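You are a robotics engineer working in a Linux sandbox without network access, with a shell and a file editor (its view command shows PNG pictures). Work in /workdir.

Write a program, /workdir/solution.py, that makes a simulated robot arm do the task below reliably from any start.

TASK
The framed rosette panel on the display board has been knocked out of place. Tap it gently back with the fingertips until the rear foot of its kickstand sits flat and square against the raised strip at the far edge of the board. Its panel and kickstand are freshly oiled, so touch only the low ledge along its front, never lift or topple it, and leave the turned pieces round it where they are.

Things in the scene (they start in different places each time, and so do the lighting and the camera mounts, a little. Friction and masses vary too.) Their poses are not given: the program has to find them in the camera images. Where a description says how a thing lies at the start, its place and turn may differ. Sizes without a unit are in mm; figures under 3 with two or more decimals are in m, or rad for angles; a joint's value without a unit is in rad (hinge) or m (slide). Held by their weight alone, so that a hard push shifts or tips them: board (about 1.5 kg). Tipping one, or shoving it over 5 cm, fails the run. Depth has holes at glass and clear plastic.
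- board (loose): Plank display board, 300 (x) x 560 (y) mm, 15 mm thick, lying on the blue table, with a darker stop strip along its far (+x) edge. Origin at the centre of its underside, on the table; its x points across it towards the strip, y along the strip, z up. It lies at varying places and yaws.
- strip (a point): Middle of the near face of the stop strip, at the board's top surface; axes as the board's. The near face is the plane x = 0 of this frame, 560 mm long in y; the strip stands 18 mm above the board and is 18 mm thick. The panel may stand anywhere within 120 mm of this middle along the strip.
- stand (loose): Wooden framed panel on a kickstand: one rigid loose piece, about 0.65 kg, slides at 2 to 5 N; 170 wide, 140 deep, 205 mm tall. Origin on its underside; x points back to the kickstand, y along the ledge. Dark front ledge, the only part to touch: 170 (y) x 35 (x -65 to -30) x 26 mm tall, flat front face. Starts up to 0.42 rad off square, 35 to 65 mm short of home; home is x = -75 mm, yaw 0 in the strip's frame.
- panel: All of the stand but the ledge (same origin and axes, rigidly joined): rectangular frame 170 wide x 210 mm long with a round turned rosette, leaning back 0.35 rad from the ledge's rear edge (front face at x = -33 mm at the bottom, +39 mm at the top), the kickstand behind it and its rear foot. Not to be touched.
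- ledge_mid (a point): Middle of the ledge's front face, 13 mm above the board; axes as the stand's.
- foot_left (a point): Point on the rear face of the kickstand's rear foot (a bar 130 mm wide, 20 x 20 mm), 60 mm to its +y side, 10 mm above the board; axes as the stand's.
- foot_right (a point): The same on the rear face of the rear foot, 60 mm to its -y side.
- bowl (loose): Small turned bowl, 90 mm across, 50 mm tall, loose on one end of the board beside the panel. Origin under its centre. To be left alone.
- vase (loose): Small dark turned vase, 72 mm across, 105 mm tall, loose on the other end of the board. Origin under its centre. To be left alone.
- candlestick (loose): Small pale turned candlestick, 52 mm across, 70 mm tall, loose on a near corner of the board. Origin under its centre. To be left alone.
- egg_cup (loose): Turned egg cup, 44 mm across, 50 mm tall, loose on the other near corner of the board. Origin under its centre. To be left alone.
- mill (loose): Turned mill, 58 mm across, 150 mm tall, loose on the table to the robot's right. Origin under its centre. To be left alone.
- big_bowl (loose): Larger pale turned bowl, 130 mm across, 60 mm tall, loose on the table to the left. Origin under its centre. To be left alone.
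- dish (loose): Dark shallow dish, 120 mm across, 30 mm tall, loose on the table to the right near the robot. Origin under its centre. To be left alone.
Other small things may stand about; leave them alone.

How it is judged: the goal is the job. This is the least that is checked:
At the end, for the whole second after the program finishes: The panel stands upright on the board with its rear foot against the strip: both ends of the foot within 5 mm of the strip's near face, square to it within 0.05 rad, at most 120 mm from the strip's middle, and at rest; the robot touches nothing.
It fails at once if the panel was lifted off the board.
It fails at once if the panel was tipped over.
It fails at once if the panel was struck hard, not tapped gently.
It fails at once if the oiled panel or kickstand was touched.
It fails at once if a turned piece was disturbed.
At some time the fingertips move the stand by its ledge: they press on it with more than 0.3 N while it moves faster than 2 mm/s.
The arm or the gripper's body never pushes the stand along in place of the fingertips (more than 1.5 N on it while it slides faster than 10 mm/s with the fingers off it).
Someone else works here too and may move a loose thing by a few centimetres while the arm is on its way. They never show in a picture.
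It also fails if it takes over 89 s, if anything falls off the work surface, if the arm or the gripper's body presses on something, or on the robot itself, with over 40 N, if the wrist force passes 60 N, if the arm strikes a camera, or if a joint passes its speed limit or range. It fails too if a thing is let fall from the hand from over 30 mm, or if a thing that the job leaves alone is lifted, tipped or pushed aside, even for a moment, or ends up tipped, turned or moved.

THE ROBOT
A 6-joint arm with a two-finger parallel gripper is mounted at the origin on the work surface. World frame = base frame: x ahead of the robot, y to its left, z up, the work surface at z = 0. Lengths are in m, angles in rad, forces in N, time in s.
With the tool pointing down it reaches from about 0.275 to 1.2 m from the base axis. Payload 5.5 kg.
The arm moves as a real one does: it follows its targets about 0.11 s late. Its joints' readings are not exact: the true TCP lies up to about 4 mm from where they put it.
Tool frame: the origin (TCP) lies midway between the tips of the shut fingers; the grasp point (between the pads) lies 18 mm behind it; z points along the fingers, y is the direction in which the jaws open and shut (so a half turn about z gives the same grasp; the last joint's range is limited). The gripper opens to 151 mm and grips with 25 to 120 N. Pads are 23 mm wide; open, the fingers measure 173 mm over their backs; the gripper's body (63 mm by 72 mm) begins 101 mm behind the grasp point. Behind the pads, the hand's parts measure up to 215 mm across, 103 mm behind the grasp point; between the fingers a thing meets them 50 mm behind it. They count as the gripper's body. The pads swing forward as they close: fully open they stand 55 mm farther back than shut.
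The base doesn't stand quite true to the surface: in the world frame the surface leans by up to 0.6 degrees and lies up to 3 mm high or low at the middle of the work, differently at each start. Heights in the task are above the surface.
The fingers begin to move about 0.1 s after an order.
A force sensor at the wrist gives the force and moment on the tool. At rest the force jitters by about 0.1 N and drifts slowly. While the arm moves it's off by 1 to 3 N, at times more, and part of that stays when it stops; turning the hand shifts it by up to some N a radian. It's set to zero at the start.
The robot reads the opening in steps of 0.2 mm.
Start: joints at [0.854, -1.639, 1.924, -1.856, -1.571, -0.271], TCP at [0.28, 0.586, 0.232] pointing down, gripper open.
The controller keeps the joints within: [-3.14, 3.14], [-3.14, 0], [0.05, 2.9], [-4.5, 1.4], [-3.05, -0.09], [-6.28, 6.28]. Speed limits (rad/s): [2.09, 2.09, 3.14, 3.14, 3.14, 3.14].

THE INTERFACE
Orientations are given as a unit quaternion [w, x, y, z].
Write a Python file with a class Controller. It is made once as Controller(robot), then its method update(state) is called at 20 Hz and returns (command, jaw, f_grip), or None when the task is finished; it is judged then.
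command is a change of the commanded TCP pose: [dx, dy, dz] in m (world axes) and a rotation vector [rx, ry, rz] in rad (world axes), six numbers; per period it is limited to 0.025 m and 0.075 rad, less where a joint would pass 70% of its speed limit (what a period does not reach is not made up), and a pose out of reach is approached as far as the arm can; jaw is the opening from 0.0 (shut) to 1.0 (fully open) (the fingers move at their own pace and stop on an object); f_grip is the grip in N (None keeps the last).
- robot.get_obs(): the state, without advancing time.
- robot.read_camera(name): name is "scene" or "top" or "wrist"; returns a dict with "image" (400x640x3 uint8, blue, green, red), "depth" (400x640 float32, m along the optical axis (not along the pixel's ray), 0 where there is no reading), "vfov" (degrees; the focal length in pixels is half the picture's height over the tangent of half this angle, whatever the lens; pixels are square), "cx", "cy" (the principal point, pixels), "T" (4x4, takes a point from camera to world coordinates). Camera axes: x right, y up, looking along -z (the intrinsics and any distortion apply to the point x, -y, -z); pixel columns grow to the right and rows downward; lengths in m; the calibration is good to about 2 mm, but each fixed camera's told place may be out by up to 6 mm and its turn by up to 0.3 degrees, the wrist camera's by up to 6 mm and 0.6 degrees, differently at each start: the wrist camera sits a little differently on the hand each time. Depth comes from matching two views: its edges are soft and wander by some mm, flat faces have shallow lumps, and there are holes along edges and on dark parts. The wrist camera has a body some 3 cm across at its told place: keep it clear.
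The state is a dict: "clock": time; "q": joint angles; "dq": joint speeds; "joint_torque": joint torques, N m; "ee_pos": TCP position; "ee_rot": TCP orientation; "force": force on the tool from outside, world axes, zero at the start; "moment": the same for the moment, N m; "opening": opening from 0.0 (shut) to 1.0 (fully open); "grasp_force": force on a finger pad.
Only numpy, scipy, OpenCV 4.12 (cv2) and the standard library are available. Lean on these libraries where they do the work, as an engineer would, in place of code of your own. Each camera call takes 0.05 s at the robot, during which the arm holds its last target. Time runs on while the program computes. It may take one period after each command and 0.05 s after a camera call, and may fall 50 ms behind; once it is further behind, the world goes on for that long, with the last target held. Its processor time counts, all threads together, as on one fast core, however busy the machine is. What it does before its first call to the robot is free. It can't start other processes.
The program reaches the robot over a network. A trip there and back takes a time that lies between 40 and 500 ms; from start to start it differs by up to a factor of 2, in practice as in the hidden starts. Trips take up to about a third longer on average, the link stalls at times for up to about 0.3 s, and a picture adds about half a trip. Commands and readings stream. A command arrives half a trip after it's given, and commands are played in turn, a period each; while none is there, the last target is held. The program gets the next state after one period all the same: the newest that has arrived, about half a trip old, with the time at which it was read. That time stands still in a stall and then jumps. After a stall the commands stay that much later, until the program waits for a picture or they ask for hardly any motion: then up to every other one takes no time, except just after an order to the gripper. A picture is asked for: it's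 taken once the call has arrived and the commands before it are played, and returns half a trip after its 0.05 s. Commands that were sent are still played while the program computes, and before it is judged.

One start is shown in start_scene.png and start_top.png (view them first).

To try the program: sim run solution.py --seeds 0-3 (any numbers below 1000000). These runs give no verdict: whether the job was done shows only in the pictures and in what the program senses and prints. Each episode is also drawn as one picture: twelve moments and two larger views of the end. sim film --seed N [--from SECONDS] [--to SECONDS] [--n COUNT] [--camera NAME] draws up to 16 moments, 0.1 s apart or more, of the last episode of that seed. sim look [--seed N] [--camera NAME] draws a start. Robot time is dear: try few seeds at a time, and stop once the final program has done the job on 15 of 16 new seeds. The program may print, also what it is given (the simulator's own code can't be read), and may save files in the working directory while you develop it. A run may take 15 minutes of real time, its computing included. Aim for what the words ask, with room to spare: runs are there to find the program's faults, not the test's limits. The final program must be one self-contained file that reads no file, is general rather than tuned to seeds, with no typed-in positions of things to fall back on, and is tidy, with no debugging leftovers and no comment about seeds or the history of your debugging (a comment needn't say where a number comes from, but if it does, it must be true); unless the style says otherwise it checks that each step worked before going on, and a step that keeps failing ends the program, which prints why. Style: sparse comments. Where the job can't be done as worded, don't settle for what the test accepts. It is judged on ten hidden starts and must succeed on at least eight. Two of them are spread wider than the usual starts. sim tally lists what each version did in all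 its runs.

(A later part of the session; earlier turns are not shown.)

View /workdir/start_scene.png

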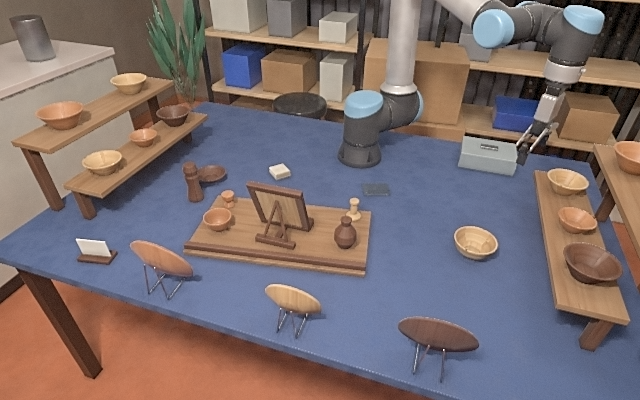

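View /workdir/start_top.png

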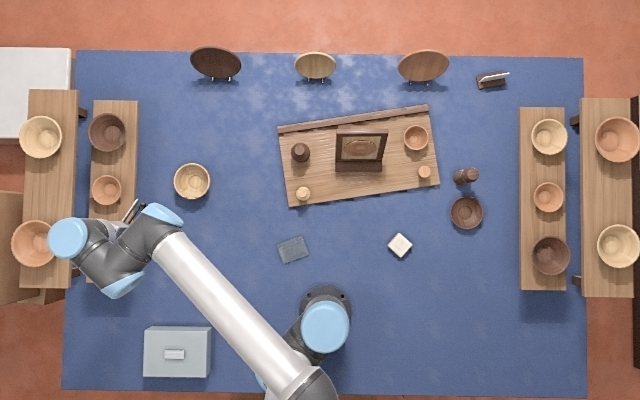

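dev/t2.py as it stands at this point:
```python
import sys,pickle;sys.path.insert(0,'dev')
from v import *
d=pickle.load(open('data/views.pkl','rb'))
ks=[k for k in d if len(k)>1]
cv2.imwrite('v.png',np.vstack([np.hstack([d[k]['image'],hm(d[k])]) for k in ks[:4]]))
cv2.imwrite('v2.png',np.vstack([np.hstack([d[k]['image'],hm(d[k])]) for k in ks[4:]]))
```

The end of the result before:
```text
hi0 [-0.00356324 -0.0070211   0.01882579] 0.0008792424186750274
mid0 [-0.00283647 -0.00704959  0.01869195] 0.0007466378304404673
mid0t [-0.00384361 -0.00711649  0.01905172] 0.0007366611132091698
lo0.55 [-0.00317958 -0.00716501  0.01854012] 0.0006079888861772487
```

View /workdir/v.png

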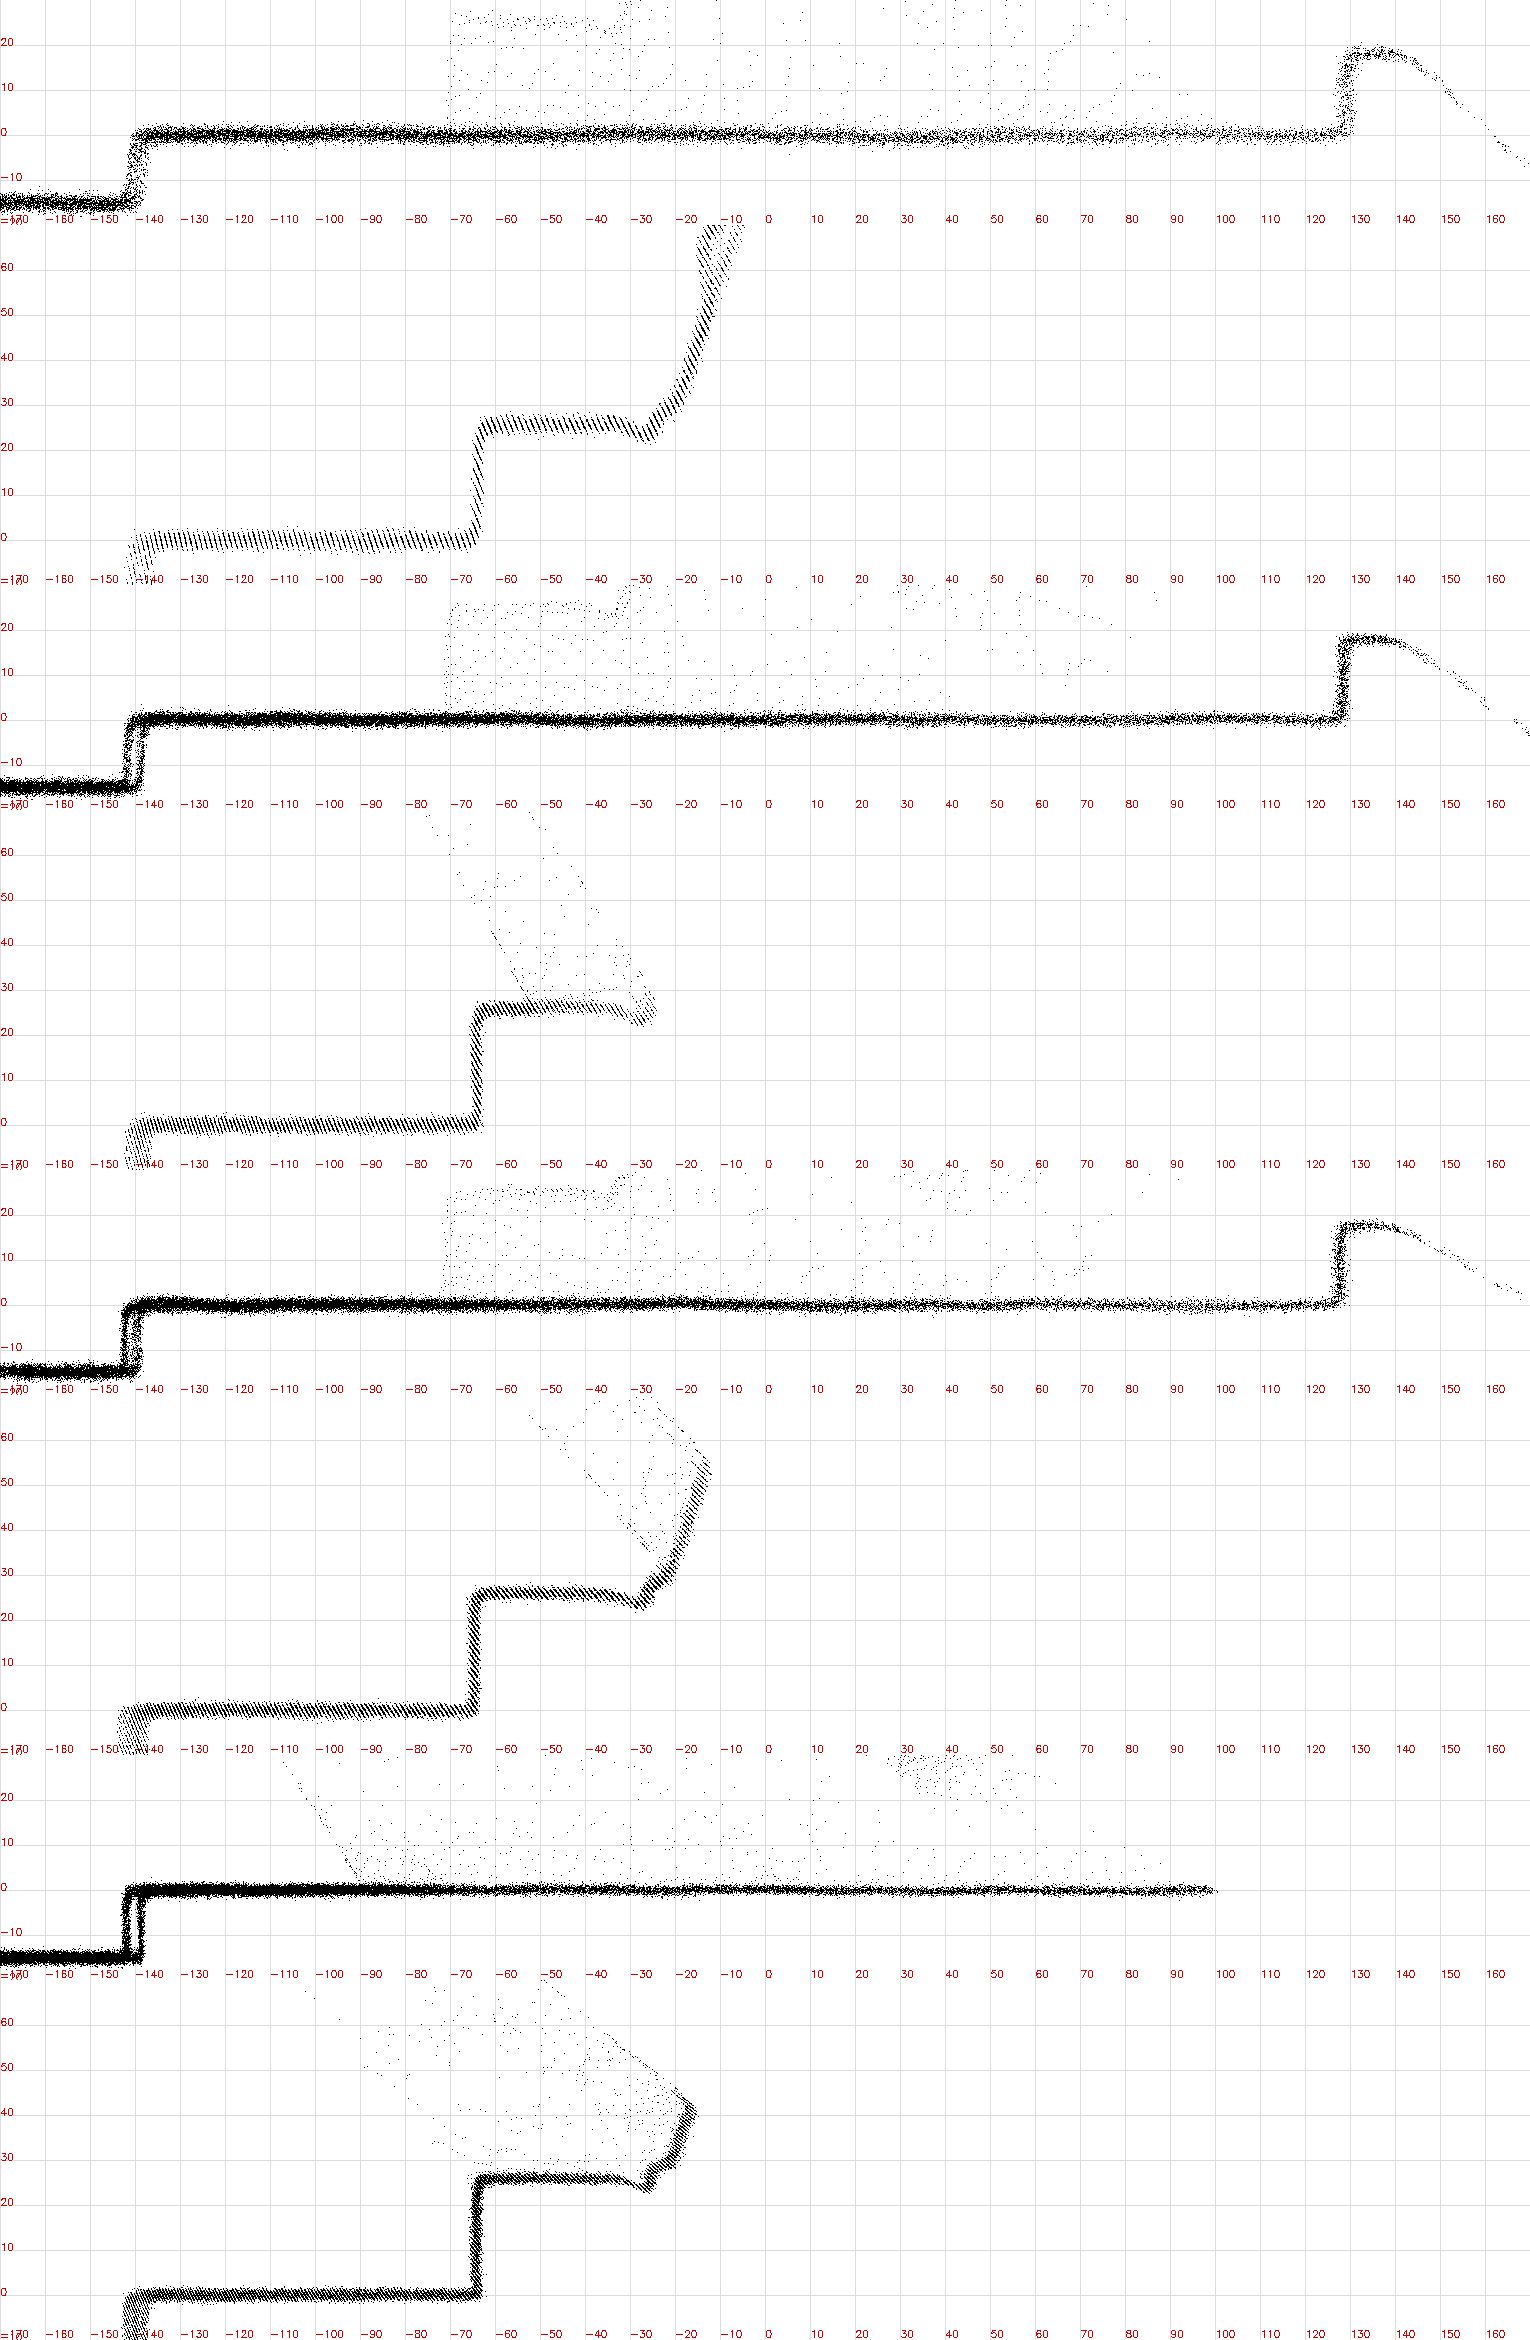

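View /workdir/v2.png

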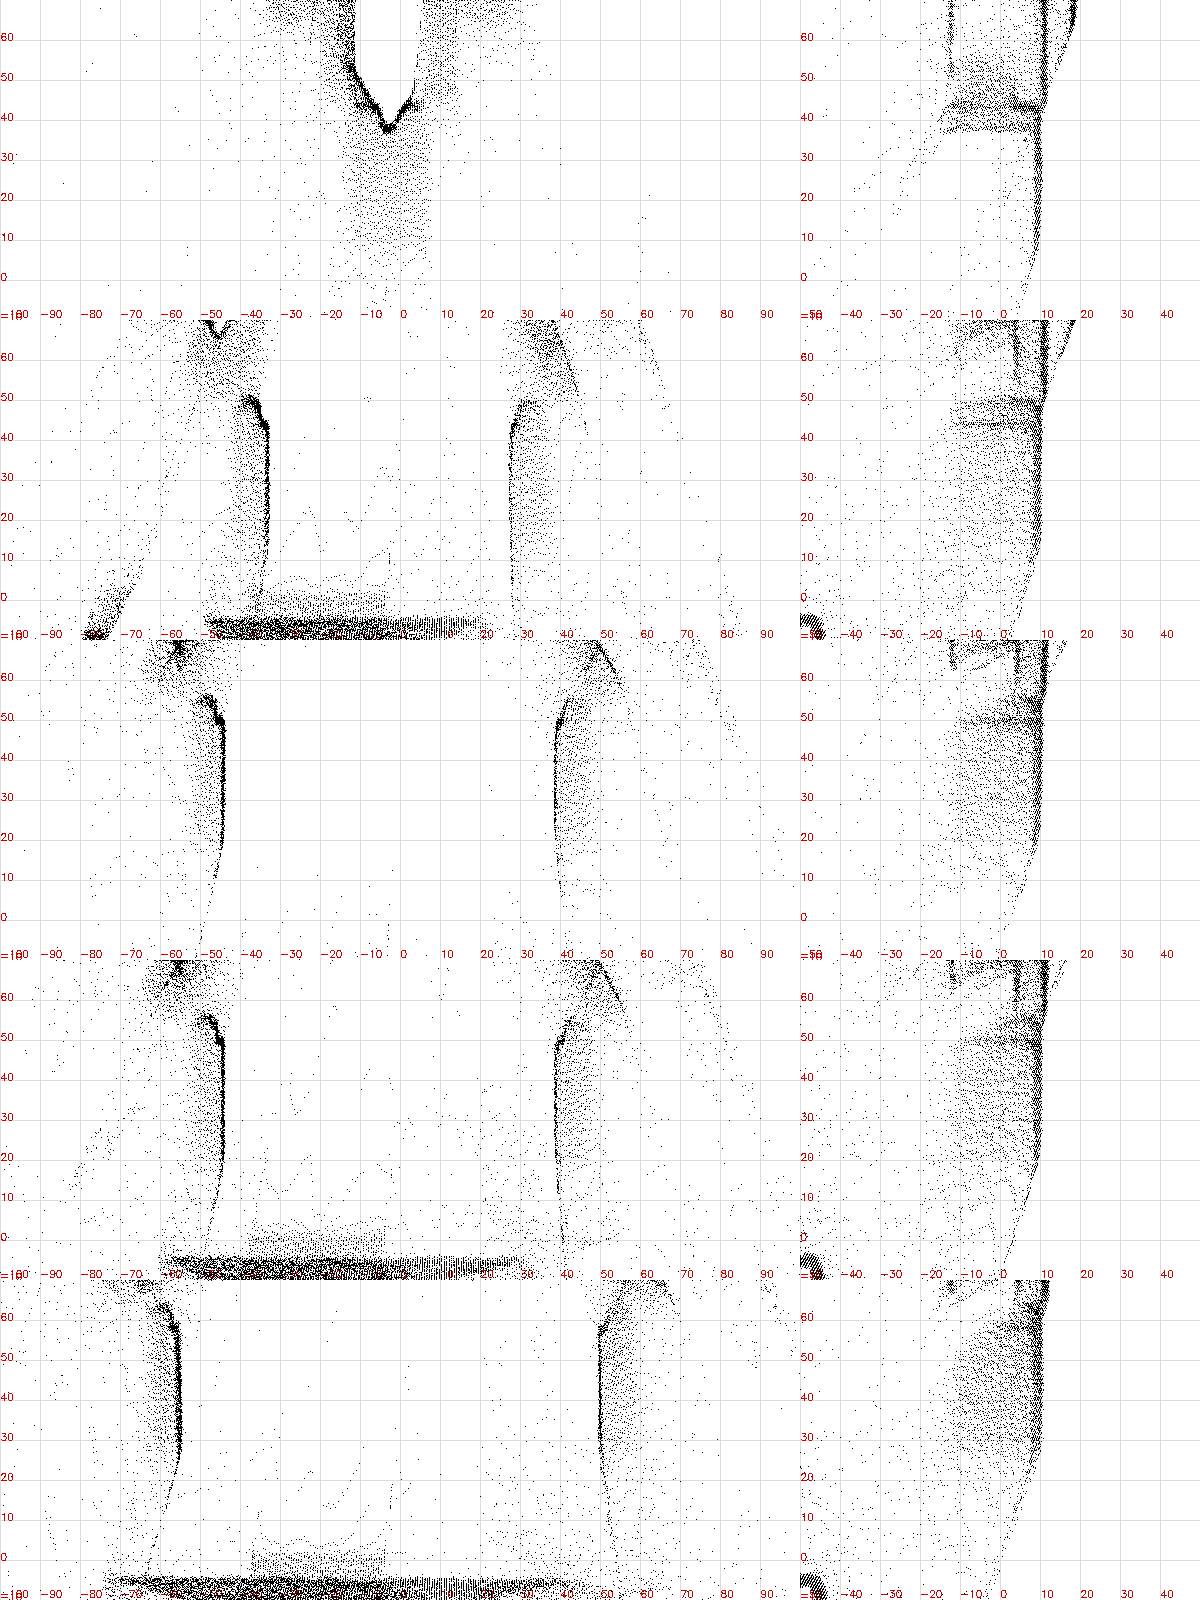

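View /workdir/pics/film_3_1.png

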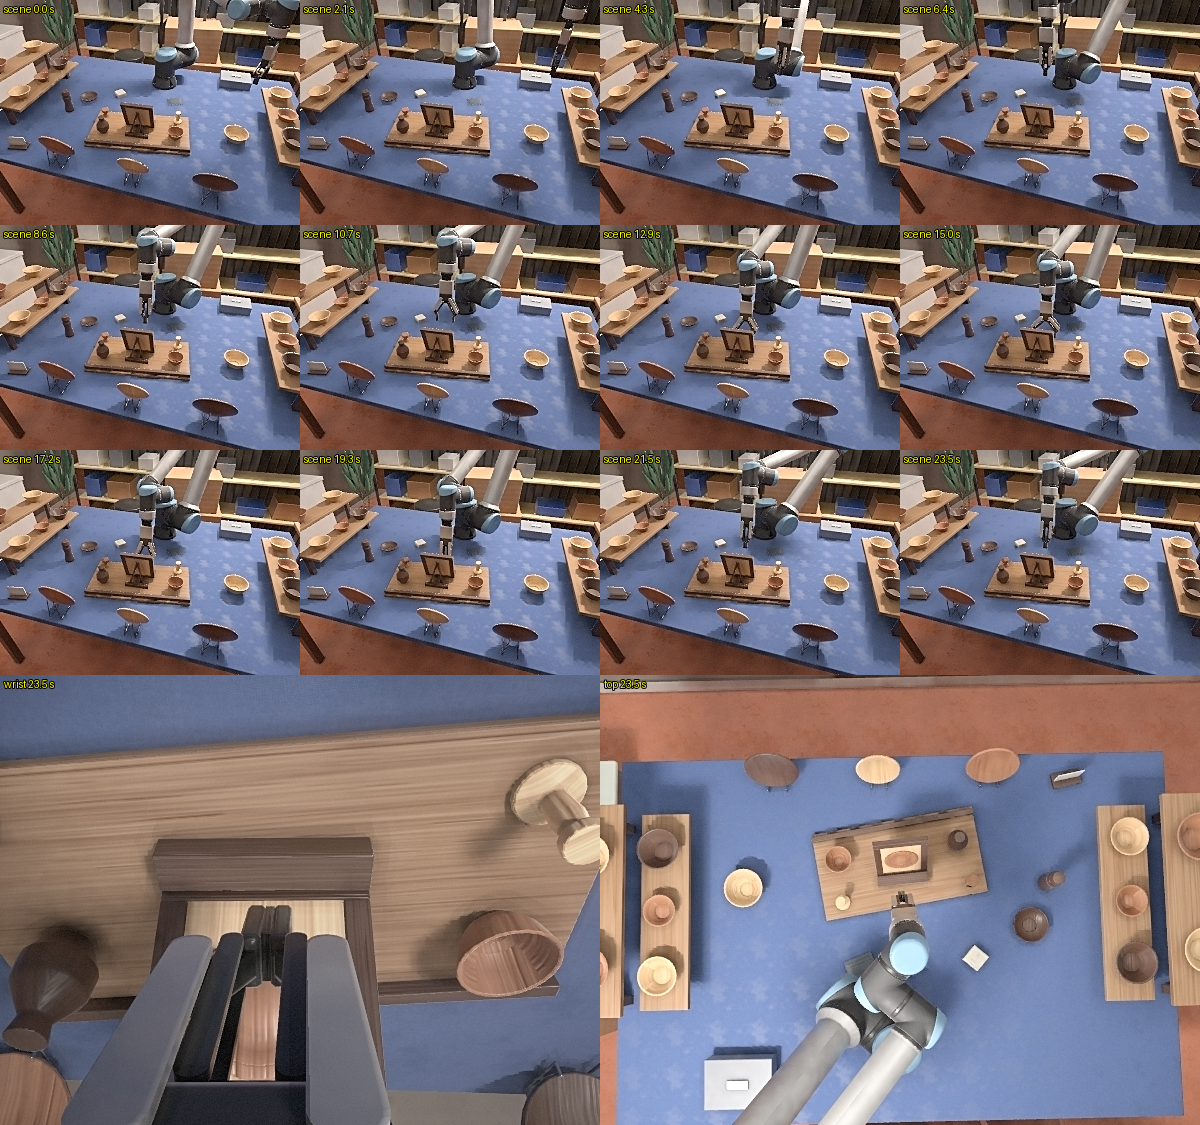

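```bash
cd /workdir; for s in $(seq 2 21); do sim look --seed $s --camera top; done > looks.txt; python3 - <<'E'
import cv2,numpy as np
fs=[l.split()[-1] for l in open('/workdir/looks.txt')]
ims=[cv2.imread(f) for f in fs];print(ims[0].shape)
s=ims[0].shape[1]/640
ims=[cv2.resize(i[int(70*s):int(270*s),int(200*s):int(460*s)],(390,300)) for i in ims]
for k,i in enumerate(ims): cv2.putText(i,str(k+2),(5,20),0,.7,(0,255,255),2)
cv2.imwrite('/workdir/v.png',np.vstack([np.hstack(ims[i:i+4]) for i in range(0,20,4)]))
E
```

View /workdir/v.png

```text
(400, 640, 3)
```

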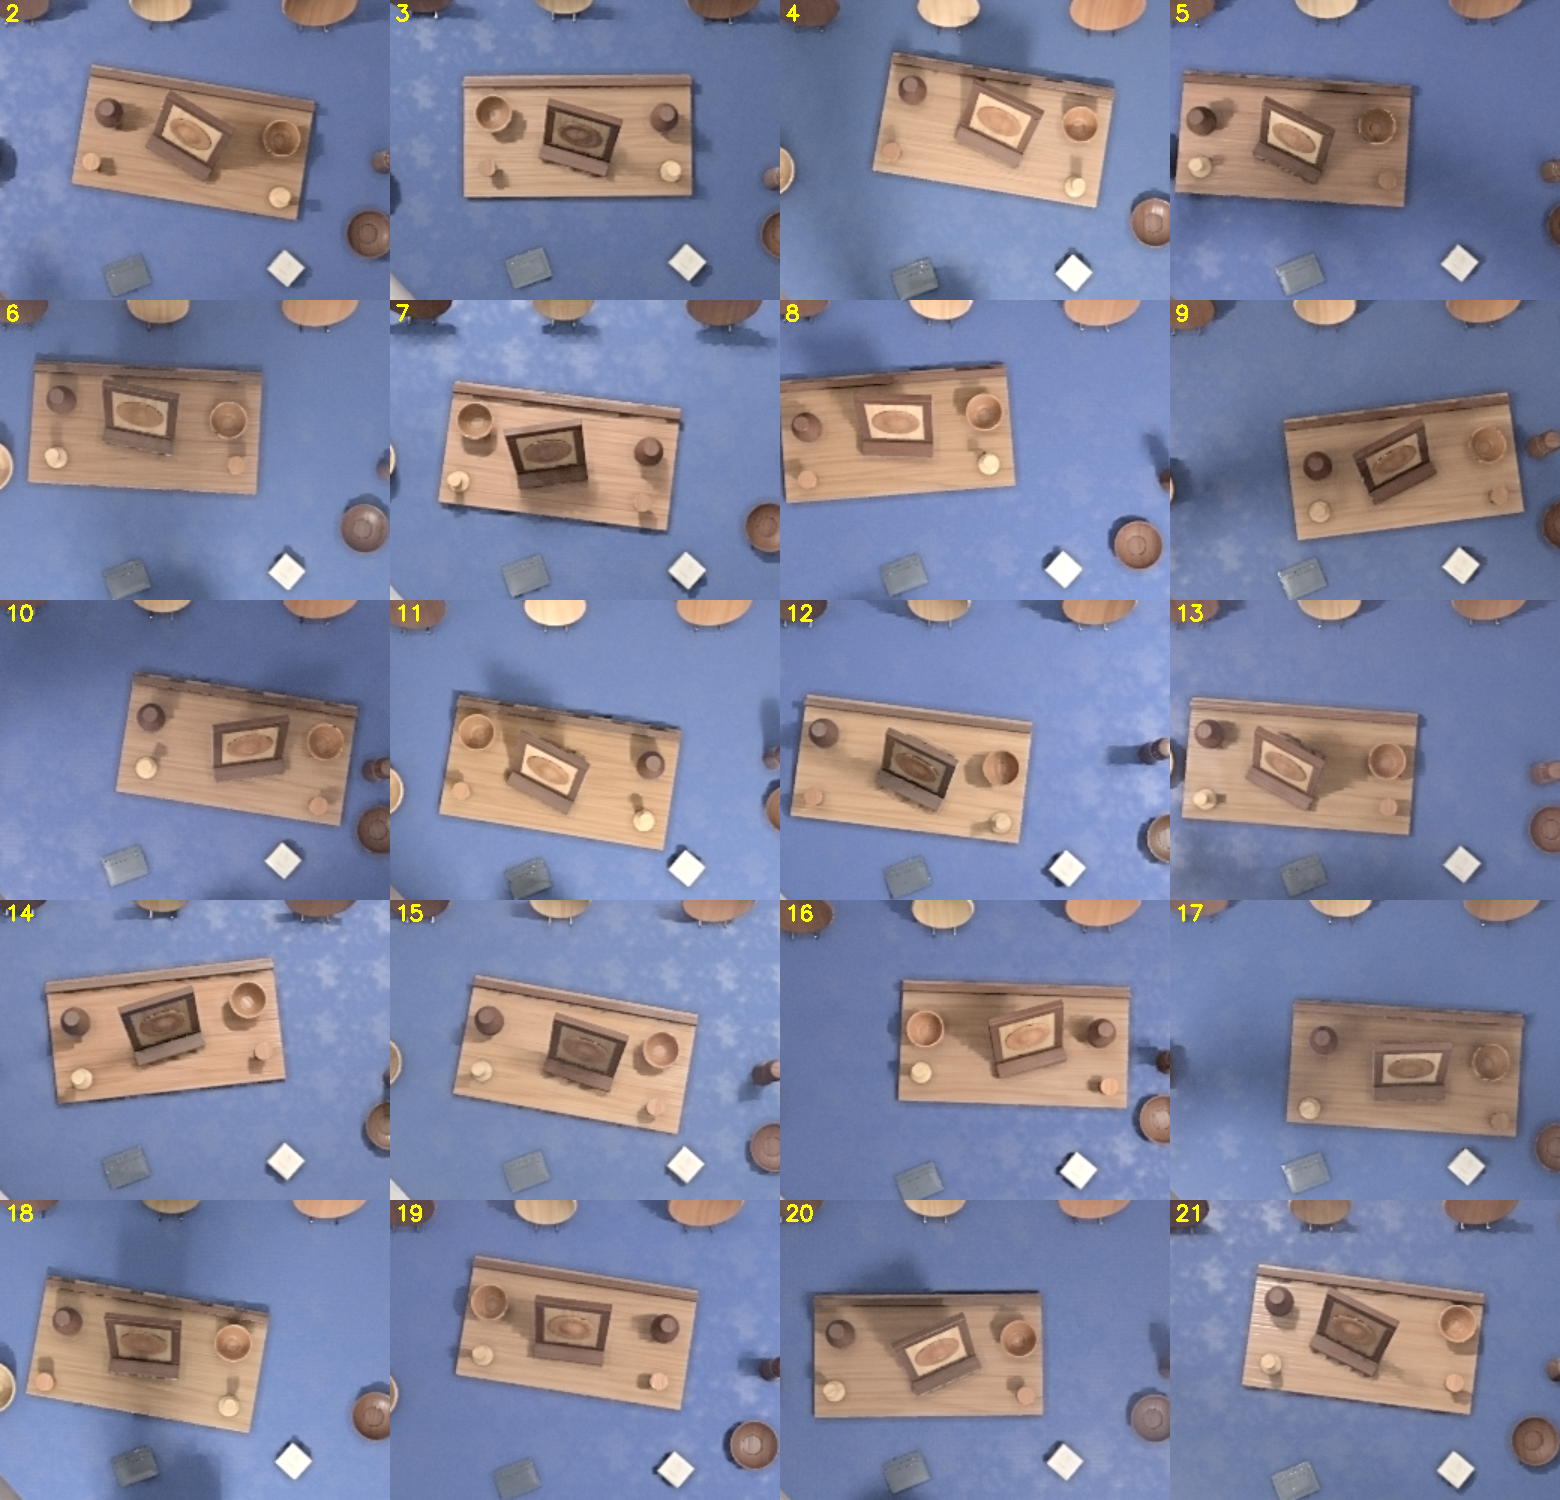

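```bash
cd /workdir; cat > solution.py <<'E'
"""Tap the framed panel back against the stop strip, by its ledge.

The top camera finds the board and the panel roughly. The wrist camera then
measures the ledge before every tap. Taps near one end turn the stand square,
taps with both fingertips move it back, and a last slow one ends on force.

Planar poses are (x, y, yaw). The board frame has its origin at the middle of
the board's near top edge; the ledge frame at the middle of the ledge's face.
"""
import cv2
import numpy as np
from scipy.spatial.transform import Rotation

DT = 0.05
TIME_LIMIT = 89.0

BOARD_HALF = np.array([0.150, 0.280])
BOARD_THICK = 0.015
LEDGE_HALF = 0.085
LEDGE_TALL = 0.026
STAND_DEEP = 0.140
FOOT_HALF = 0.065
PANEL_LEAN = 0.35
PANEL_FOOT = 0.030        # from the ledge's face to the panel's plane, on the board
MAX_OFF_MIDDLE = 0.120

JAW = 0.45
GRIP = 40.0
PAD_HALF = 0.0115
FINGER_OUT = 0.045        # from the tool axis to a finger's back, at JAW
TIP_BACK = 0.009          # from the TCP back to the fingertips, at JAW
HAND_HALF = 0.072         # half width over the finger links, at JAW
TILT = 0.13               # the hand leans away from the panel

TRAVEL_HEIGHT = 0.290
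SURVEY_HEIGHT = 0.135
HOVER_HEIGHT = 0.050
TAP_HEIGHT = 0.015
STANDOFF = 0.008
TAP_DEPTH = 0.014
TAP_SPEED = 0.022
TAP_MAX_FORCE = 9.0
SEAT_GAP = 0.004          # taps stop this far short of the strip
SEAT_LEAD = 0.0007        # how far the target may run ahead of the hand while seating
SQUARE = 0.035
HOME_GAP = 0.003


class StepFailed(Exception):
    """A step did not work; the job may be taken up again from a fresh survey."""


def rot2(a):
    return np.array([[np.cos(a), -np.sin(a)], [np.sin(a), np.cos(a)]])


def into(frame, xy):
    return (xy - frame[:2]) @ rot2(frame[2])


def compose(frame, pose):
    return np.r_[frame[:2] + rot2(frame[2]) @ pose[:2], frame[2] + pose[2]]


def relative(frame, pose):
    return np.r_[into(frame, pose[:2]), pose[2] - frame[2]]


def hand_rotation(yaw, tilt=TILT):
    """Fingers down, the wrist camera on the side away from heading `yaw`."""
    return Rotation.from_euler("ZY", [yaw, np.pi - tilt])


def foot_gaps(ledge, strip_x):
    """Distances from the strip of the rear foot's two ends."""
    return np.array([strip_x - compose(ledge, [STAND_DEEP, y, 0])[0]
                     for y in (FOOT_HALF, -FOOT_HALF)])


def point_cloud(cam):
    """World points and their colours, without holes and smeared edges."""
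    depth = cv2.medianBlur(cam["depth"], 3)
    step = cv2.morphologyEx(depth, cv2.MORPH_GRADIENT, np.ones((3, 3), np.uint8))
    v, u = np.nonzero((depth > 0) & (step < 0.035 * depth))
    f = depth.shape[0] / 2 / np.tan(np.radians(cam["vfov"]) / 2)
    rays = np.c_[(u - cam["cx"]) / f, (cam["cy"] - v) / f, -np.ones(len(u))]
    points = (rays * depth[v, u, None]) @ cam["T"][:3, :3].T + cam["T"][:3, 3]
    return points, cam["image"][v, u]


def find_board(points, colours):
    """Rough board frame: the low, board-sized rectangle with blue all round it."""
    cell, corner, shape = 0.005, np.array([0.1, -0.75]), (200, 300)
    blue = colours[:, 0] > 1.1 * colours[:, 2]
    low = np.abs(points[:, 2] - BOARD_THICK) < 0.03
    ij = np.floor((points[:, :2] - corner) / cell).astype(int)
    seen = ((ij >= 0) & (ij < shape)).all(1)
    index = np.ravel_multi_index(ij[seen].T, shape)
    total = np.bincount(index, np.where(blue, -1.0, low)[seen], np.prod(shape))
    count = np.bincount(index, minlength=np.prod(shape))
    grid = (total / np.maximum(count, 1)).reshape(shape).astype(np.float32)
    offsets = np.stack(np.mgrid[-72:73, -72:73], -1) * cell
    best_score, best = 0.5, None
    for yaw in np.arange(-0.7, 0.71, 0.035):
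        outside = (np.abs(offsets @ rot2(yaw)) - BOARD_HALF).max(-1)
        kernel = np.select([outside < -0.03, outside < 0, outside < 0.03], [0.2, 1, -1])
        kernel = (kernel / np.abs(kernel).sum()).astype(np.float32)
        score = cv2.filter2D(grid, -1, kernel, borderType=cv2.BORDER_CONSTANT)
        at = np.unravel_index(score.argmax(), shape)
        if score[at] > best_score:
            best_score, best = score[at], np.r_[corner + (np.array(at) + 0.5) * cell, yaw]
    if best is None:
        raise StepFailed("the board is not in the top picture")
    return compose(best, [-BOARD_HALF[0], 0, 0])


def find_panel(points, board):
    """Rough ledge pose in the board frame, from the upper part of the leaning panel."""
    xy, h = into(board, points[:, :2]), points[:, 2] - BOARD_THICK
    on_board = (np.abs(xy - [BOARD_HALF[0], 0]) < BOARD_HALF).all(1)
    upper = on_board & (h > 0.125) & (h < 0.22)
    if upper.sum() < 80:
        raise StepFailed("the panel is not in the top picture")
    xy, lean = xy[upper], np.tan(PANEL_LEAN) * np.minimum(h[upper], 0.195)
    yaw = min(np.arange(-0.8, 0.8, 0.01), key=lambda a: np.std(xy @ rot2(a)[:, 0] - lean))
    x, y = (xy @ rot2(yaw)).T
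    middle = [np.median(x - lean) - PANEL_FOOT, np.percentile(y, [3, 97]).mean()]
    return np.r_[rot2(yaw) @ middle, yaw]


def pad_offset(tool):
    """Where the camera sees the open pads less where they are, across the tool axis."""
    pads = tool[(np.abs(tool[:, 2] + TIP_BACK + 0.020) < 0.008)
                & (np.abs(tool[:, :2]) < [0.025, FINGER_OUT + 0.012]).all(1)]
    edges, faces = [], []
    for side in (1, -1):
        pad = pads[side * pads[:, 1] > 0.02]
        if len(pad) < 60:
            raise StepFailed("the fingertips are not in the wrist picture")
        edge = np.percentile(pad[:, 0], 80)
        edges.append(edge)
        faces.append(side * np.percentile(side * pad[:, 1], 15))
    return np.array([np.mean(edges) - PAD_HALF, np.mean(faces), 0.0])


def heights_above_board(xy, z):
    inside = (np.abs(xy - [BOARD_HALF[0], 0]) < BOARD_HALF - 0.01).all(1)
    sample = np.flatnonzero(inside & (np.abs(z - BOARD_THICK) < 0.02))[::7]
    if len(sample) < 500:
        raise StepFailed("the board is not in the wrist picture")
    basis, level = np.c_[xy[sample], np.ones(len(sample))], z[sample]
    plane = np.array([0, 0, np.median(level)])
    for band in (0.006, 0.003, 0.002):
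        near = np.abs(level - basis @ plane) < band
        plane = np.linalg.lstsq(basis[near], level[near], rcond=None)[0]
    return z - xy @ plane[:2] - plane[2], plane


def fit_face(xy, max_yaw, min_length):
    """Pose (x, 0, yaw) of the best upright face roughly across x, or None."""
    if len(xy) < 60:
        return None
    few = xy[::1 + len(xy) // 3000]
    votes, pose = 0, None
    for yaw in np.arange(-max_yaw, max_yaw + 1e-6, 0.01):
        x = few @ rot2(yaw)[:, 0]
        counts = np.convolve(np.bincount(((x - x.min()) / 0.001).astype(int)), np.ones(3))
        if counts.max() > votes:
            votes = counts.max()
            pose = compose([0, 0, yaw], [x.min() + (counts.argmax() - 0.5) * 0.001, 0, 0])
    for band in (0.003, 0.002, 0.0015):
        x, y = into(pose, xy).T
        near = np.abs(x) < band
        if near.sum() < 60 or 0.004 * len(np.unique(y[near] // 0.004)) < min_length:
            return None
        slope, shift = np.polyfit(y[near], x[near], 1)
        pose = compose(pose, [shift, 0, -np.arctan(slope)])
    return pose


def fit_middle(on, off, half):
    """Least shift of a span of +-half that covers the `on` places and not the `off` ones."""
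    shifts = np.arange(-0.08, 0.08, 0.0005)

    def covered(y):
        y = np.sort(y)
        return np.searchsorted(y, shifts + half) - np.searchsorted(y, shifts - half)

    misfit = covered(off) - covered(on)
    good = shifts[misfit <= misfit.min() + 8]
    return np.clip(0.0, good.min(), good.max())


def refit_board(xy, h):
    """Correction of the board frame from its near edge, or None if that is not seen."""
    side = (h > 0.004 - BOARD_THICK) & (h < -0.004)
    edge = fit_face(xy[side & (np.abs(xy) < [0.07, BOARD_HALF[1]]).all(1)], 0.25, 0.2)
    if edge is None:
        return None
    x, y = into(edge, xy).T
    band = (x > 0.005) & (x < 0.2) & (np.abs(y) < BOARD_HALF[1] + 0.1)
    shift = fit_middle(y[band & (np.abs(h) < 0.002)][::5],
                       y[band & (np.abs(h + BOARD_THICK) < 0.002)][::5], BOARD_HALF[1])
    return compose(edge, [0, shift, 0])


def fit_ledge(xy, h, guess):
    x, y = into(guess, xy).T
    close = (x > -0.08) & (x < 0.10) & (np.abs(y) < LEDGE_HALF + 0.06)
    local, h = np.c_[x, y][close], h[close]
    upright = (h > 0.006) & (h < LEDGE_TALL - 0.006)
    face = fit_face(local[upright], 0.5, 0.04)
    if face is None:
        raise StepFailed("the ledge's face is not in the wrist picture")
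    x, y = into(face, local).T
    behind = (x > 0.003) & (x < 0.027)
    top = behind & (np.abs(h - LEDGE_TALL) < 0.003)
    if top.sum() < 100:
        raise StepFailed("the face that was found has no ledge behind it")
    shift = fit_middle(y[top | (upright & (np.abs(x) < 0.0015))],
                       y[behind & (np.abs(h) < 0.002)], LEDGE_HALF)
    return compose(guess, compose(face, [0, shift, 0]))


def fit_strip(xy, h):
    """x of the strip's near face in the board frame, as a line: slope and middle."""
    far = (np.abs(xy - [2 * BOARD_HALF[0] - 0.03, 0]) < [0.03, BOARD_HALF[1]]).all(1)
    face = xy[far & (h > 0.004) & (h < 0.014)]
    pose = fit_face(face, 0.02, 0.04)
    if pose is None or abs(pose[2]) > 0.05:
        raise StepFailed("the strip is not in the wrist picture")
    return np.median(face[np.abs(into(pose, face)[:, 0]) < 0.002, 0])


def other_things(xy, h, ledge):
    """Points of whatever else stands on the near side of the strip."""
    stand = (np.abs(into(ledge, xy) - [STAND_DEEP / 2, 0])
             < [STAND_DEEP / 2 + 0.06, LEDGE_HALF + 0.012]).all(1)
    return xy[~stand & (h > 0.03) & (h < 0.16) & (xy[:, 0] < 2 * BOARD_HALF[0])][::4]


class Controller:
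    def __init__(self, robot):
        self.robot = robot
        self.state = None
        self.pos = self.rot = None    # commanded TCP pose
        self.jaw = JAW
        self.camera_offset = np.zeros(3)
        self.board = None             # in the world
        self.plane = np.array([0, 0, BOARD_THICK])
        self.ledge = None             # this and what follows: in the board frame
        self.tips = None
        self.strip_x = None
        self.things = np.empty((0, 2))
        self.slide_force = None
        self.script = self.job()

    def update(self, state):
        self.state = state
        command = next(self.script, None)
        return None if command is None else (command, self.jaw, GRIP)

    # Motion

    def step_to(self, pos, rot):
        command = np.r_[pos - self.pos, (rot * self.rot.inv()).as_rotvec()]
        self.pos, self.rot = pos, rot
        return command

    def wait(self, seconds):
        for _ in range(round(seconds / DT)):
            yield np.zeros(6)

    def glide(self, pos, rot, speed, max_force=None, turn=None):
        """Straight, eased move that peaks at `speed`; returns the forces met on the way."""
        start_pos, start_rot, start_force = self.pos, self.rot, self.state["force"]
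        if turn is None:
            turn = (rot * start_rot.inv()).as_rotvec()
        seconds = 1.5 * max(np.linalg.norm(pos - start_pos) / speed, np.linalg.norm(turn) / 1.0, 0.2)
        for u in np.linspace(0, 1, int(seconds / DT) + 2)[1:]:
            force = np.linalg.norm(self.state["force"] - start_force)
            if max_force is not None and force > max_force:
                raise StepFailed(f"the hand met {force:.0f} N")
            u = u * u * (3 - 2 * u)
            yield self.step_to(start_pos + u * (pos - start_pos),
                               Rotation.from_rotvec(u * turn) * start_rot)

    def settle(self):
        """Wait until the arm's readings show it at its target."""
        for _ in range(50):
            if np.linalg.norm(self.state["ee_pos"] - self.pos) < 0.0005:
                return
            yield np.zeros(6)
        self.sync()
        raise StepFailed("the arm did not reach its target")

    def sync(self):
        self.pos = np.array(self.state["ee_pos"])
        self.rot = Rotation.from_quat(np.roll(self.state["ee_rot"], -1))

    def tcp_pose(self, tips, height):
        """TCP pose that puts the middle of the fingertips' leading edges at `tips`."""
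        x, y, yaw = compose(self.board, tips)
        rot = hand_rotation(yaw)
        z = self.plane @ [tips[0], tips[1], 1] + height
        return np.array([x, y, z]) - rot.apply([-PAD_HALF, 0, -TIP_BACK]), rot

    def move_tips(self, tips, height, speed, max_force=TAP_MAX_FORCE):
        yield from self.glide(*self.tcp_pose(tips, height), speed, max_force)
        self.tips = tips

    def set_jaw(self, jaw):
        self.jaw = jaw
        for _ in range(60):
            if abs(self.state["opening"] - jaw) < 0.01:
                return
            yield np.zeros(6)
        raise StepFailed("the fingers did not reach their opening")

    # Sight

    def wrist_points(self):
        """A wrist picture as world points, the same in the tool frame, and the camera's place."""
        yield from self.wait(0.25)
        cam = self.robot.read_camera("wrist")
        yield np.zeros(6)
        yield from self.settle()
        points = point_cloud(cam)[0] - self.rot.apply(self.camera_offset)
        return points, (points - self.pos) @ self.rot.as_matrix(), cam["T"][:3, 3]

    def look(self):
        """Update the board frame and the ledge; returns the cloud in the board frame."""
        points, tool, eye = yield from self.wrist_points()
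        hand = ((tool[:, 2] < 0.003 - (TIP_BACK if self.jaw else 0)) & (np.abs(tool[:, 0]) < 0.014)
                | (tool[:, 2] < -0.04) & (np.abs(tool[:, 0]) < 0.045)) & (np.abs(tool[:, 1]) < 0.09)
        points = points[~hand]
        xy = into(self.board, points[:, :2])
        h, self.plane = heights_above_board(xy, points[:, 2])
        shift = refit_board(xy, h) if into(self.board, eye[:2])[0] < -0.025 else None
        if shift is not None:
            self.board, xy = compose(self.board, shift), into(shift, xy)
            self.tips, self.ledge = relative(shift, self.tips), relative(shift, self.ledge)
            self.plane = np.r_[self.plane[:2] @ rot2(shift[2]), self.plane @ np.r_[shift[:2], 1]]
        self.ledge = fit_ledge(xy, h, self.ledge)
        return xy, h, shift is not None

    def survey_pose(self):
        return np.array([min(self.ledge[0] - 0.05, 0.025), self.ledge[1], 0.0])

    def survey(self):
        """Measure ledge, strip and the other things in one picture from above."""
        self.jaw = 0.0
        yield from self.move_tips(self.survey_pose(), SURVEY_HEIGHT, 0.2, 15.0)
        yield from self.set_jaw(0.0)
        xy, h, edge_seen = yield from self.look()
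        if not edge_seen:
            raise StepFailed("the board's near edge is not in the wrist picture")
        self.strip_x = fit_strip(xy, h)
        self.things = other_things(xy, h, self.ledge)

    def at_home(self):
        return (foot_gaps(self.ledge, self.strip_x).max() < HOME_GAP
                and abs(self.ledge[2]) < SQUARE)

    # The job

    def locate(self):
        cloud, colours = point_cloud(self.robot.read_camera("top"))
        yield np.zeros(6)
        self.board = find_board(cloud, colours)
        self.ledge = find_panel(cloud, self.board)

    def travel(self):
        """Up, then over to the board, turning the camera anticlockwise to the robot's side."""
        self.tips = self.survey_pose()
        pos, rot = self.tcp_pose(self.tips, TRAVEL_HEIGHT)
        yield from self.glide(np.r_[self.pos[:2], pos[2]], self.rot, 0.25)
        yield from self.glide(pos, rot, 0.35)
        yield from self.set_jaw(JAW)
        _, tool, _ = yield from self.wrist_points()
        self.camera_offset = self.camera_offset + pad_offset(tool)

    def descend(self):
        """Come down before the ledge, checking on the way that it has stayed put."""
        self.jaw = JAW
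        for _ in range(3):
            before = self.ledge
            yield from self.move_tips(self.before_ledge(self.plan_tap()[0], 0.035), HOVER_HEIGHT, 0.15)
            yield from self.set_jaw(JAW)
            yield from self.look()
            if np.linalg.norm(self.ledge[:2] - before[:2]) < 0.008:
                yield from self.move_tips(self.before_ledge(self.plan_tap()[0], 0.02), TAP_HEIGHT, 0.05)
                yield from self.look()
                return
        raise StepFailed("the stand keeps moving")

    def before_ledge(self, tips, distance):
        return tips - np.r_[rot2(self.ledge[2]) @ [distance, 0], 0]

    def plan_tap(self):
        """Pose of the fingertips as they first touch, and their stroke from there."""
        yaw, gaps = self.ledge[2], foot_gaps(self.ledge, self.strip_x)
        if abs(yaw) > SQUARE:
            # One fingertip near the lagging end, moving outward as that end swings.
            side = np.sign(yaw)
            hand_yaw = side * max(abs(yaw) - 0.2, 0)
            contact = compose(self.ledge, [0, side * (LEDGE_HALF - 0.014), hand_yaw - yaw])
            touch = compose(contact, [0, -side * FINGER_OUT, 0])
            depth = np.clip(min(0.15 * abs(yaw), gaps.max() - SEAT_GAP / 2), 0.002, TAP_DEPTH)
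            strokes = [rot2(yaw) @ [depth, side * depth * slant] for slant in (0.45, 0.0)]
        else:
            touch = np.array([self.ledge[0] - FINGER_OUT * abs(yaw), self.ledge[1], 0.0])
            depth = np.clip(self.strip_x - STAND_DEEP - SEAT_GAP - touch[0], 0, TAP_DEPTH)
            inward = -np.sign(self.ledge[1])
            slants = (0.3, 0.0) if abs(self.ledge[1]) > MAX_OFF_MIDDLE - 0.03 else (0.0, 0.3, -0.3)
            strokes = [np.array([depth, inward * depth * slant]) for slant in slants]
        for stroke in strokes:
            if self.is_clear(touch, np.r_[stroke, 0]):
                return touch, np.r_[stroke, 0]
        raise StepFailed("a turned piece is in the way")

    def is_clear(self, touch, stroke):
        hand = np.abs(into(touch + stroke, self.things) + [0.03, 0]) < [0.045, HAND_HALF]
        stand = (np.abs(into(self.ledge + stroke, self.things) - [0.04, 0])
                 < [0.045, LEDGE_HALF + 0.003])
        return (hand.all(1) | stand.all(1)).sum() < 10

    def tap(self):
        touch, stroke = self.plan_tap()
        yield from self.move_tips(self.before_ledge(touch, STANDOFF), TAP_HEIGHT, 0.06)
        yield from self.move_tips(self.before_ledge(touch, 0.002), TAP_HEIGHT, TAP_SPEED * 1.5)
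        yield from self.move_tips(touch + stroke, TAP_HEIGHT, TAP_SPEED)
        yield from self.wait(0.1)
        yield from self.move_tips(self.before_ledge(self.tips, STANDOFF), TAP_HEIGHT, 0.05, None)
        self.ledge = self.ledge + stroke
        yield from self.look()

    def seat(self):
        """Creep on until the force rises above what it takes to slide the stand."""
        touch = np.array([self.ledge[0] - FINGER_OUT * abs(self.ledge[2]), self.ledge[1], 0.0])
        ahead = np.r_[rot2(self.board[2])[:, 0], 0]
        yield from self.move_tips(touch - [0.003, 0, 0], TAP_HEIGHT, 0.03)
        yield from self.settle()
        readings = []
        for _ in range(6):
            readings.append(self.state["force"] @ ahead)
            yield np.zeros(6)
        zero = np.mean(readings)
        end = self.strip_x - STAND_DEEP + 0.003
        while self.tips[0] < end:
            push = zero - self.state["force"] @ ahead
            if push > 6.5:
                break
            lead = (self.pos - self.state["ee_pos"]) @ ahead
            self.tips = self.tips + [np.clip(SEAT_LEAD - lead, 0.00001, 0.00015), 0, 0]
            yield self.step_to(*self.tcp_pose(self.tips, TAP_HEIGHT))

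    def tap_home(self):
        idle = 0
        while (abs(self.ledge[2]) > SQUARE
               or foot_gaps(self.ledge, self.strip_x).mean() > SEAT_GAP + 0.002):
            if self.state["clock"] > TIME_LIMIT - 18:
                break
            before = foot_gaps(self.ledge, self.strip_x)
            yield from self.tap()
            moved = np.abs(foot_gaps(self.ledge, self.strip_x) - before).max()
            idle = idle + 1 if moved < 0.001 else 0
            if idle == 3:
                raise StepFailed("the taps do not move the stand")
        yield from self.seat()

    def withdraw(self):
        """Back off from the ledge, wherever the hand is, and rise clear of it."""
        back = self.rot.apply([0.02, 0, 0]) * [1, 1, 0]
        yield from self.glide(self.pos + back, self.rot, 0.05)
        yield from self.glide(self.pos + [0, 0, 0.04], self.rot, 0.15)

    def retried(self, step):
        for tries_left in (2, 1, 0):
            try:
                return (yield from step())
            except StepFailed as failure:
                if not tries_left:
                    raise
                print(f"trying again: {failure}")

    def job(self):
        self.sync()
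        try:
            yield from self.retried(self.locate)
            yield from self.retried(self.travel)
            yield from self.retried(self.survey)
            for _ in range(4):
                if self.at_home() or self.state["clock"] > TIME_LIMIT - 22:
                    break
                try:
                    yield from self.descend()
                    yield from self.tap_home()
                except StepFailed as failure:
                    print(f"starting over: {failure}")
                yield from self.withdraw()
                yield from self.retried(self.survey)
        except StepFailed as failure:
            print(f"stopped: {failure}")
            return
        gaps = 1000 * foot_gaps(self.ledge, self.strip_x)
        home = self.at_home() and abs(self.ledge[1]) < MAX_OFF_MIDDLE
        print(f"{'done' if home else 'stopped, out of tries or time'}: the foot's ends are "
              f"{gaps[0]:.1f} and {gaps[1]:.1f} mm from the strip, {self.ledge[2]:.3f} rad "
              f"off square, {1000 * self.ledge[1]:.0f} mm from the middle")
E
cat > dev/patch.py <<'E'

import pickle, os
_C=Controller
class Rec:
    def __init__(s,r): s.r=r; s.pics=[]
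    def read_camera(s,n):
        c=s.r.read_camera(n); s.pics.append((n,c)); return c
class Controller(_C):
    def __init__(s,r):
        s.rec=Rec(r); super().__init__(s.rec); s.log=[]; s.looks=[]; s.phase=''
    def update(s,st):
        o=super().update(st)
        s.log.append((st['clock'],st['ee_pos'],s.pos,st['force'],s.phase,s.board,st['q']))
        if o is None:
            name='%.3f_%.3f'%tuple(s.board[:2]) if s.board is not None else 'x'
            print('saved',name,'t',st['clock'])
            pickle.dump(dict(log=s.log,pics=s.rec.pics,looks=s.looks),open(f'/workdir/data/r_{name}.pkl','wb'))
        return o
    def look(s):
        g=s.ledge.copy();s.phase='look'
        r=yield from super().look()
        s.looks.append(dict(i=len(s.rec.pics)-1,board=s.board,ledge=s.ledge,pos=s.pos,rot=s.rot.as_quat(),off=s.camera_offset))
        k=np.array([1e3,1e3,1]);f=lambda a:'(%.1f %.1f %.3f)'%tuple(a*k)
        print('%.1f'%s.state['clock'],'B',f(s.board),int(r[2]),'guess',f(g),'L',f(s.ledge),'tips',f(s.tips),'gaps',None if s.strip_x is None else (1e3*foot_gaps(s.ledge,s.strip_x)).round(1))
        return r
    def survey(s):
        yield from super().survey()
        print('strip %.1f'%(s.strip_x*1e3),'off',(s.camera_offset*1e3).round(1),'things',len(s.things))
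    def tap(s):
        s.phase='tap'; yield from super().tap()
    def seat(s):
        s.phase='seat'; r=yield from super().seat(); s.phase='after'
        print('seat end: tips past home %.1f'%(1e3*(s.tips[0]-s.strip_x+STAND_DEEP)),'t %.1f'%s.state['clock'],r)
        return r
E
cat > dev/t4.py <<'E'
import sys,pickle,time;sys.path.insert(0,'.')
from solution import *
d=pickle.load(open('data/views.pkl','rb'))
P,C=point_cloud(pickle.load(open('data/p0.pkl','rb'))['top']);b=find_board(P,C);L=find_panel(P,b);print(b,L)
for k in d:
    if len(k)<2: continue
    t=time.time();c=d[k];p=point_cloud(c)[0];xy=into(b,p[:,:2]);h,pl=heights_above_board(xy,p[:,2])
    s=refit_board(xy,h);xy=into(s,xy);l=fit_ledge(xy,h,L)
    try: st=fit_strip(xy,h)
    except StepFailed: st=None
    R=Rotation.from_quat(np.roll(c['st']['ee_rot'],-1))
    print(k,s.round(4),l.round(4),st,len(other_things(xy,h,l)),round(time.time()-t,2), pad_offset((p-c['st']['ee_pos'])@R.as_matrix()) if k in('lo0.4','mid55') else '')
E
python3 dev/t4.py
```

```text
[ 0.41979102 -0.03361622  0.175     ] [ 0.08352206  0.00485686 -0.1       ]
hi0 [ 0.0112 -0.0101 -0.0115] [ 0.0737 -0.001  -0.0744] 0.2695913474166167 1683 0.07 
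mid0 [ 0.0107 -0.0096 -0.0129] [ 0.0741  0.     -0.0738] 0.2700090723967235 3115 0.07 
mid55 [ 0.0107 -0.0096 -0.013 ] [ 0.0743 -0.     -0.0754] 0.26990884692388184 2415 0.07 [-0.00186094 -0.00259315  0.        ]
lo0.55 [ 0.0104 -0.0001 -0.0128] [ 0.0753  0.0055 -0.0784] None 8382 0.06 
lo0.7 [ 0.0105 -0.0001 -0.0126] [ 0.0751  0.0055 -0.0762] None 9266 0.06 
lo0.4 [ 0.0105 -0.0001 -0.0123] [ 0.0753  0.0056 -0.0764] None 7845 0.06 [-0.0018054  -0.00193489  0.        ]
lo0 [ 0.0105 -0.0001 -0.0127] [ 0.0742 -0.0094 -0.0779] None 7328 0.06 
mid0t [ 0.0098 -0.0081 -0.0135] [ 0.0741 -0.0014 -0.0803] 0.26999141146939404 2958 0.06
```

```bash
cd /workdir; cat solution.py dev/patch.py > dev/run.py; sim run dev/run.py --seeds 9-10
```

```text
seed 9: ran (38.9 s, 0.14 s of it while the program computed)
  peaks (forces smoothed over 0.04 s; joint_speed as a share of its limit): {'wrist_N': 13.99, 'joint_speed': 0.67}
  printed:
    6.8 B (346.0 -149.0 0.100) 1 guess (89.8 10.2 0.300) L (88.9 3.8 0.346) tips (32.3 10.4 0.005) gaps None
    strip 270.3 off [1.2 4.3 0. ] things 3789
    8.4 B (346.6 -148.9 0.099) 1 guess (88.9 3.8 0.346) L (89.0 4.2 0.349) tips (37.8 14.3 0.148) gaps [71.9 27.5]
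    10.3 B (347.0 -148.9 0.100) 1 guess (89.0 4.2 0.349) L (88.8 4.2 0.343) tips (52.2 19.5 0.148) gaps [71.5 27.7]
    13.4 B (347.2 -148.9 0.100) 1 guess (99.9 14.9 0.343) L (93.7 12.7 0.244) tips (74.7 34.5 0.143) gaps [56.4 25.1]
    16.5 B (347.3 -148.9 0.100) 1 guess (105.7 22.2 0.244) L (99.4 20.2 0.142) tips (82.7 44.2 0.043) gaps [41.5 23.1]
    19.6 B (347.2 -148.9 0.099) 1 guess (112.3 28.4 0.142) L (105.9 27.3 0.039) tips (94.3 52.7 0.002) gaps [27.  21.9]
    22.0 B (347.2 -148.9 0.099) 1 guess (111.7 30.2 0.039) L (109.8 29.7 -0.003) tips (100.9 55.8 0.000) gaps [20.3 20.6]
    25.4 B (347.2 -148.9 0.099) 0 guess (123.8 29.7 -0.003) L (124.6 29.7 -0.006) tips (115.7 29.7 0.000) gaps [5.3 6.1]
    seat end: tips past home 0.1 t 32.4 None
    trying again: the ledge's face is not in the wrist picture
    trying again: the ledge's face is not in the wrist picture
    stopped: the ledge's face is not in the wrist picture
    saved 0.346_-0.149 t 37.35
seed 10: ran (33.24 s, 0.15 s of it while the program computed)
  peaks (forces smoothed over 0.04 s; joint_speed as a share of its limit): {'wrist_N': 13.68, 'joint_speed': 0.63}
  printed:
    6.5 B (372.8 -129.6 -0.126) 1 guess (88.3 -42.0 0.350) L (81.6 -38.6 0.287) tips (19.6 -34.8 -0.014) gaps None
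    strip 271.0 off [-3.1 -1.9  0. ] things 3055
    8.1 B (372.8 -129.6 -0.126) 1 guess (81.6 -38.6 0.287) L (82.0 -38.5 0.280) tips (31.8 -25.3 0.087) gaps [72.4 36.5]
    9.9 B (372.8 -129.6 -0.125) 1 guess (82.0 -38.5 0.280) L (82.2 -38.5 0.290) tips (46.8 -20.7 0.080) gaps [73.2 36. ]
    12.8 B (372.8 -129.6 -0.126) 1 guess (93.9 -28.4 0.290) L (87.8 -30.4 0.182) tips (69.9 -7.4 0.091) gaps [57.2 33.7]
    15.8 B (372.7 -129.6 -0.126) 1 guess (100.5 -21.7 0.182) L (94.7 -23.2 0.075) tips (79.9 1.7 -0.001) gaps [41.5 31.8]
    18.5 B (372.6 -129.6 -0.127) 1 guess (105.5 -17.3 0.075) L (102.4 -17.7 -0.005) tips (92.3 8.0 0.002) gaps [28.3 28.9]
    21.7 B (372.6 -129.6 -0.127) 0 guess (116.4 -17.7 -0.005) L (118.1 -17.7 -0.004) tips (108.2 -17.6 0.000) gaps [12.7 13.1]
    24.2 B (372.6 -129.6 -0.127) 0 guess (127.2 -17.7 -0.004) L (129.0 -17.7 -0.005) tips (119.0 -17.7 0.000) gaps [1.7 2.3]
    seat end: tips past home -1.6 t 27.2 None
    trying again: the ledge's face is not in the wrist picture
    trying again: the ledge's face is not in the wrist picture
    stopped: the ledge's face is not in the wrist picture
    saved 0.373_-0.130 t 31.7667
seed 9 drawn, picture: /workdir/pics/film_5_9.png
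seed 10 drawn, picture: /workdir/pics/film_5_10.png
2 run
```

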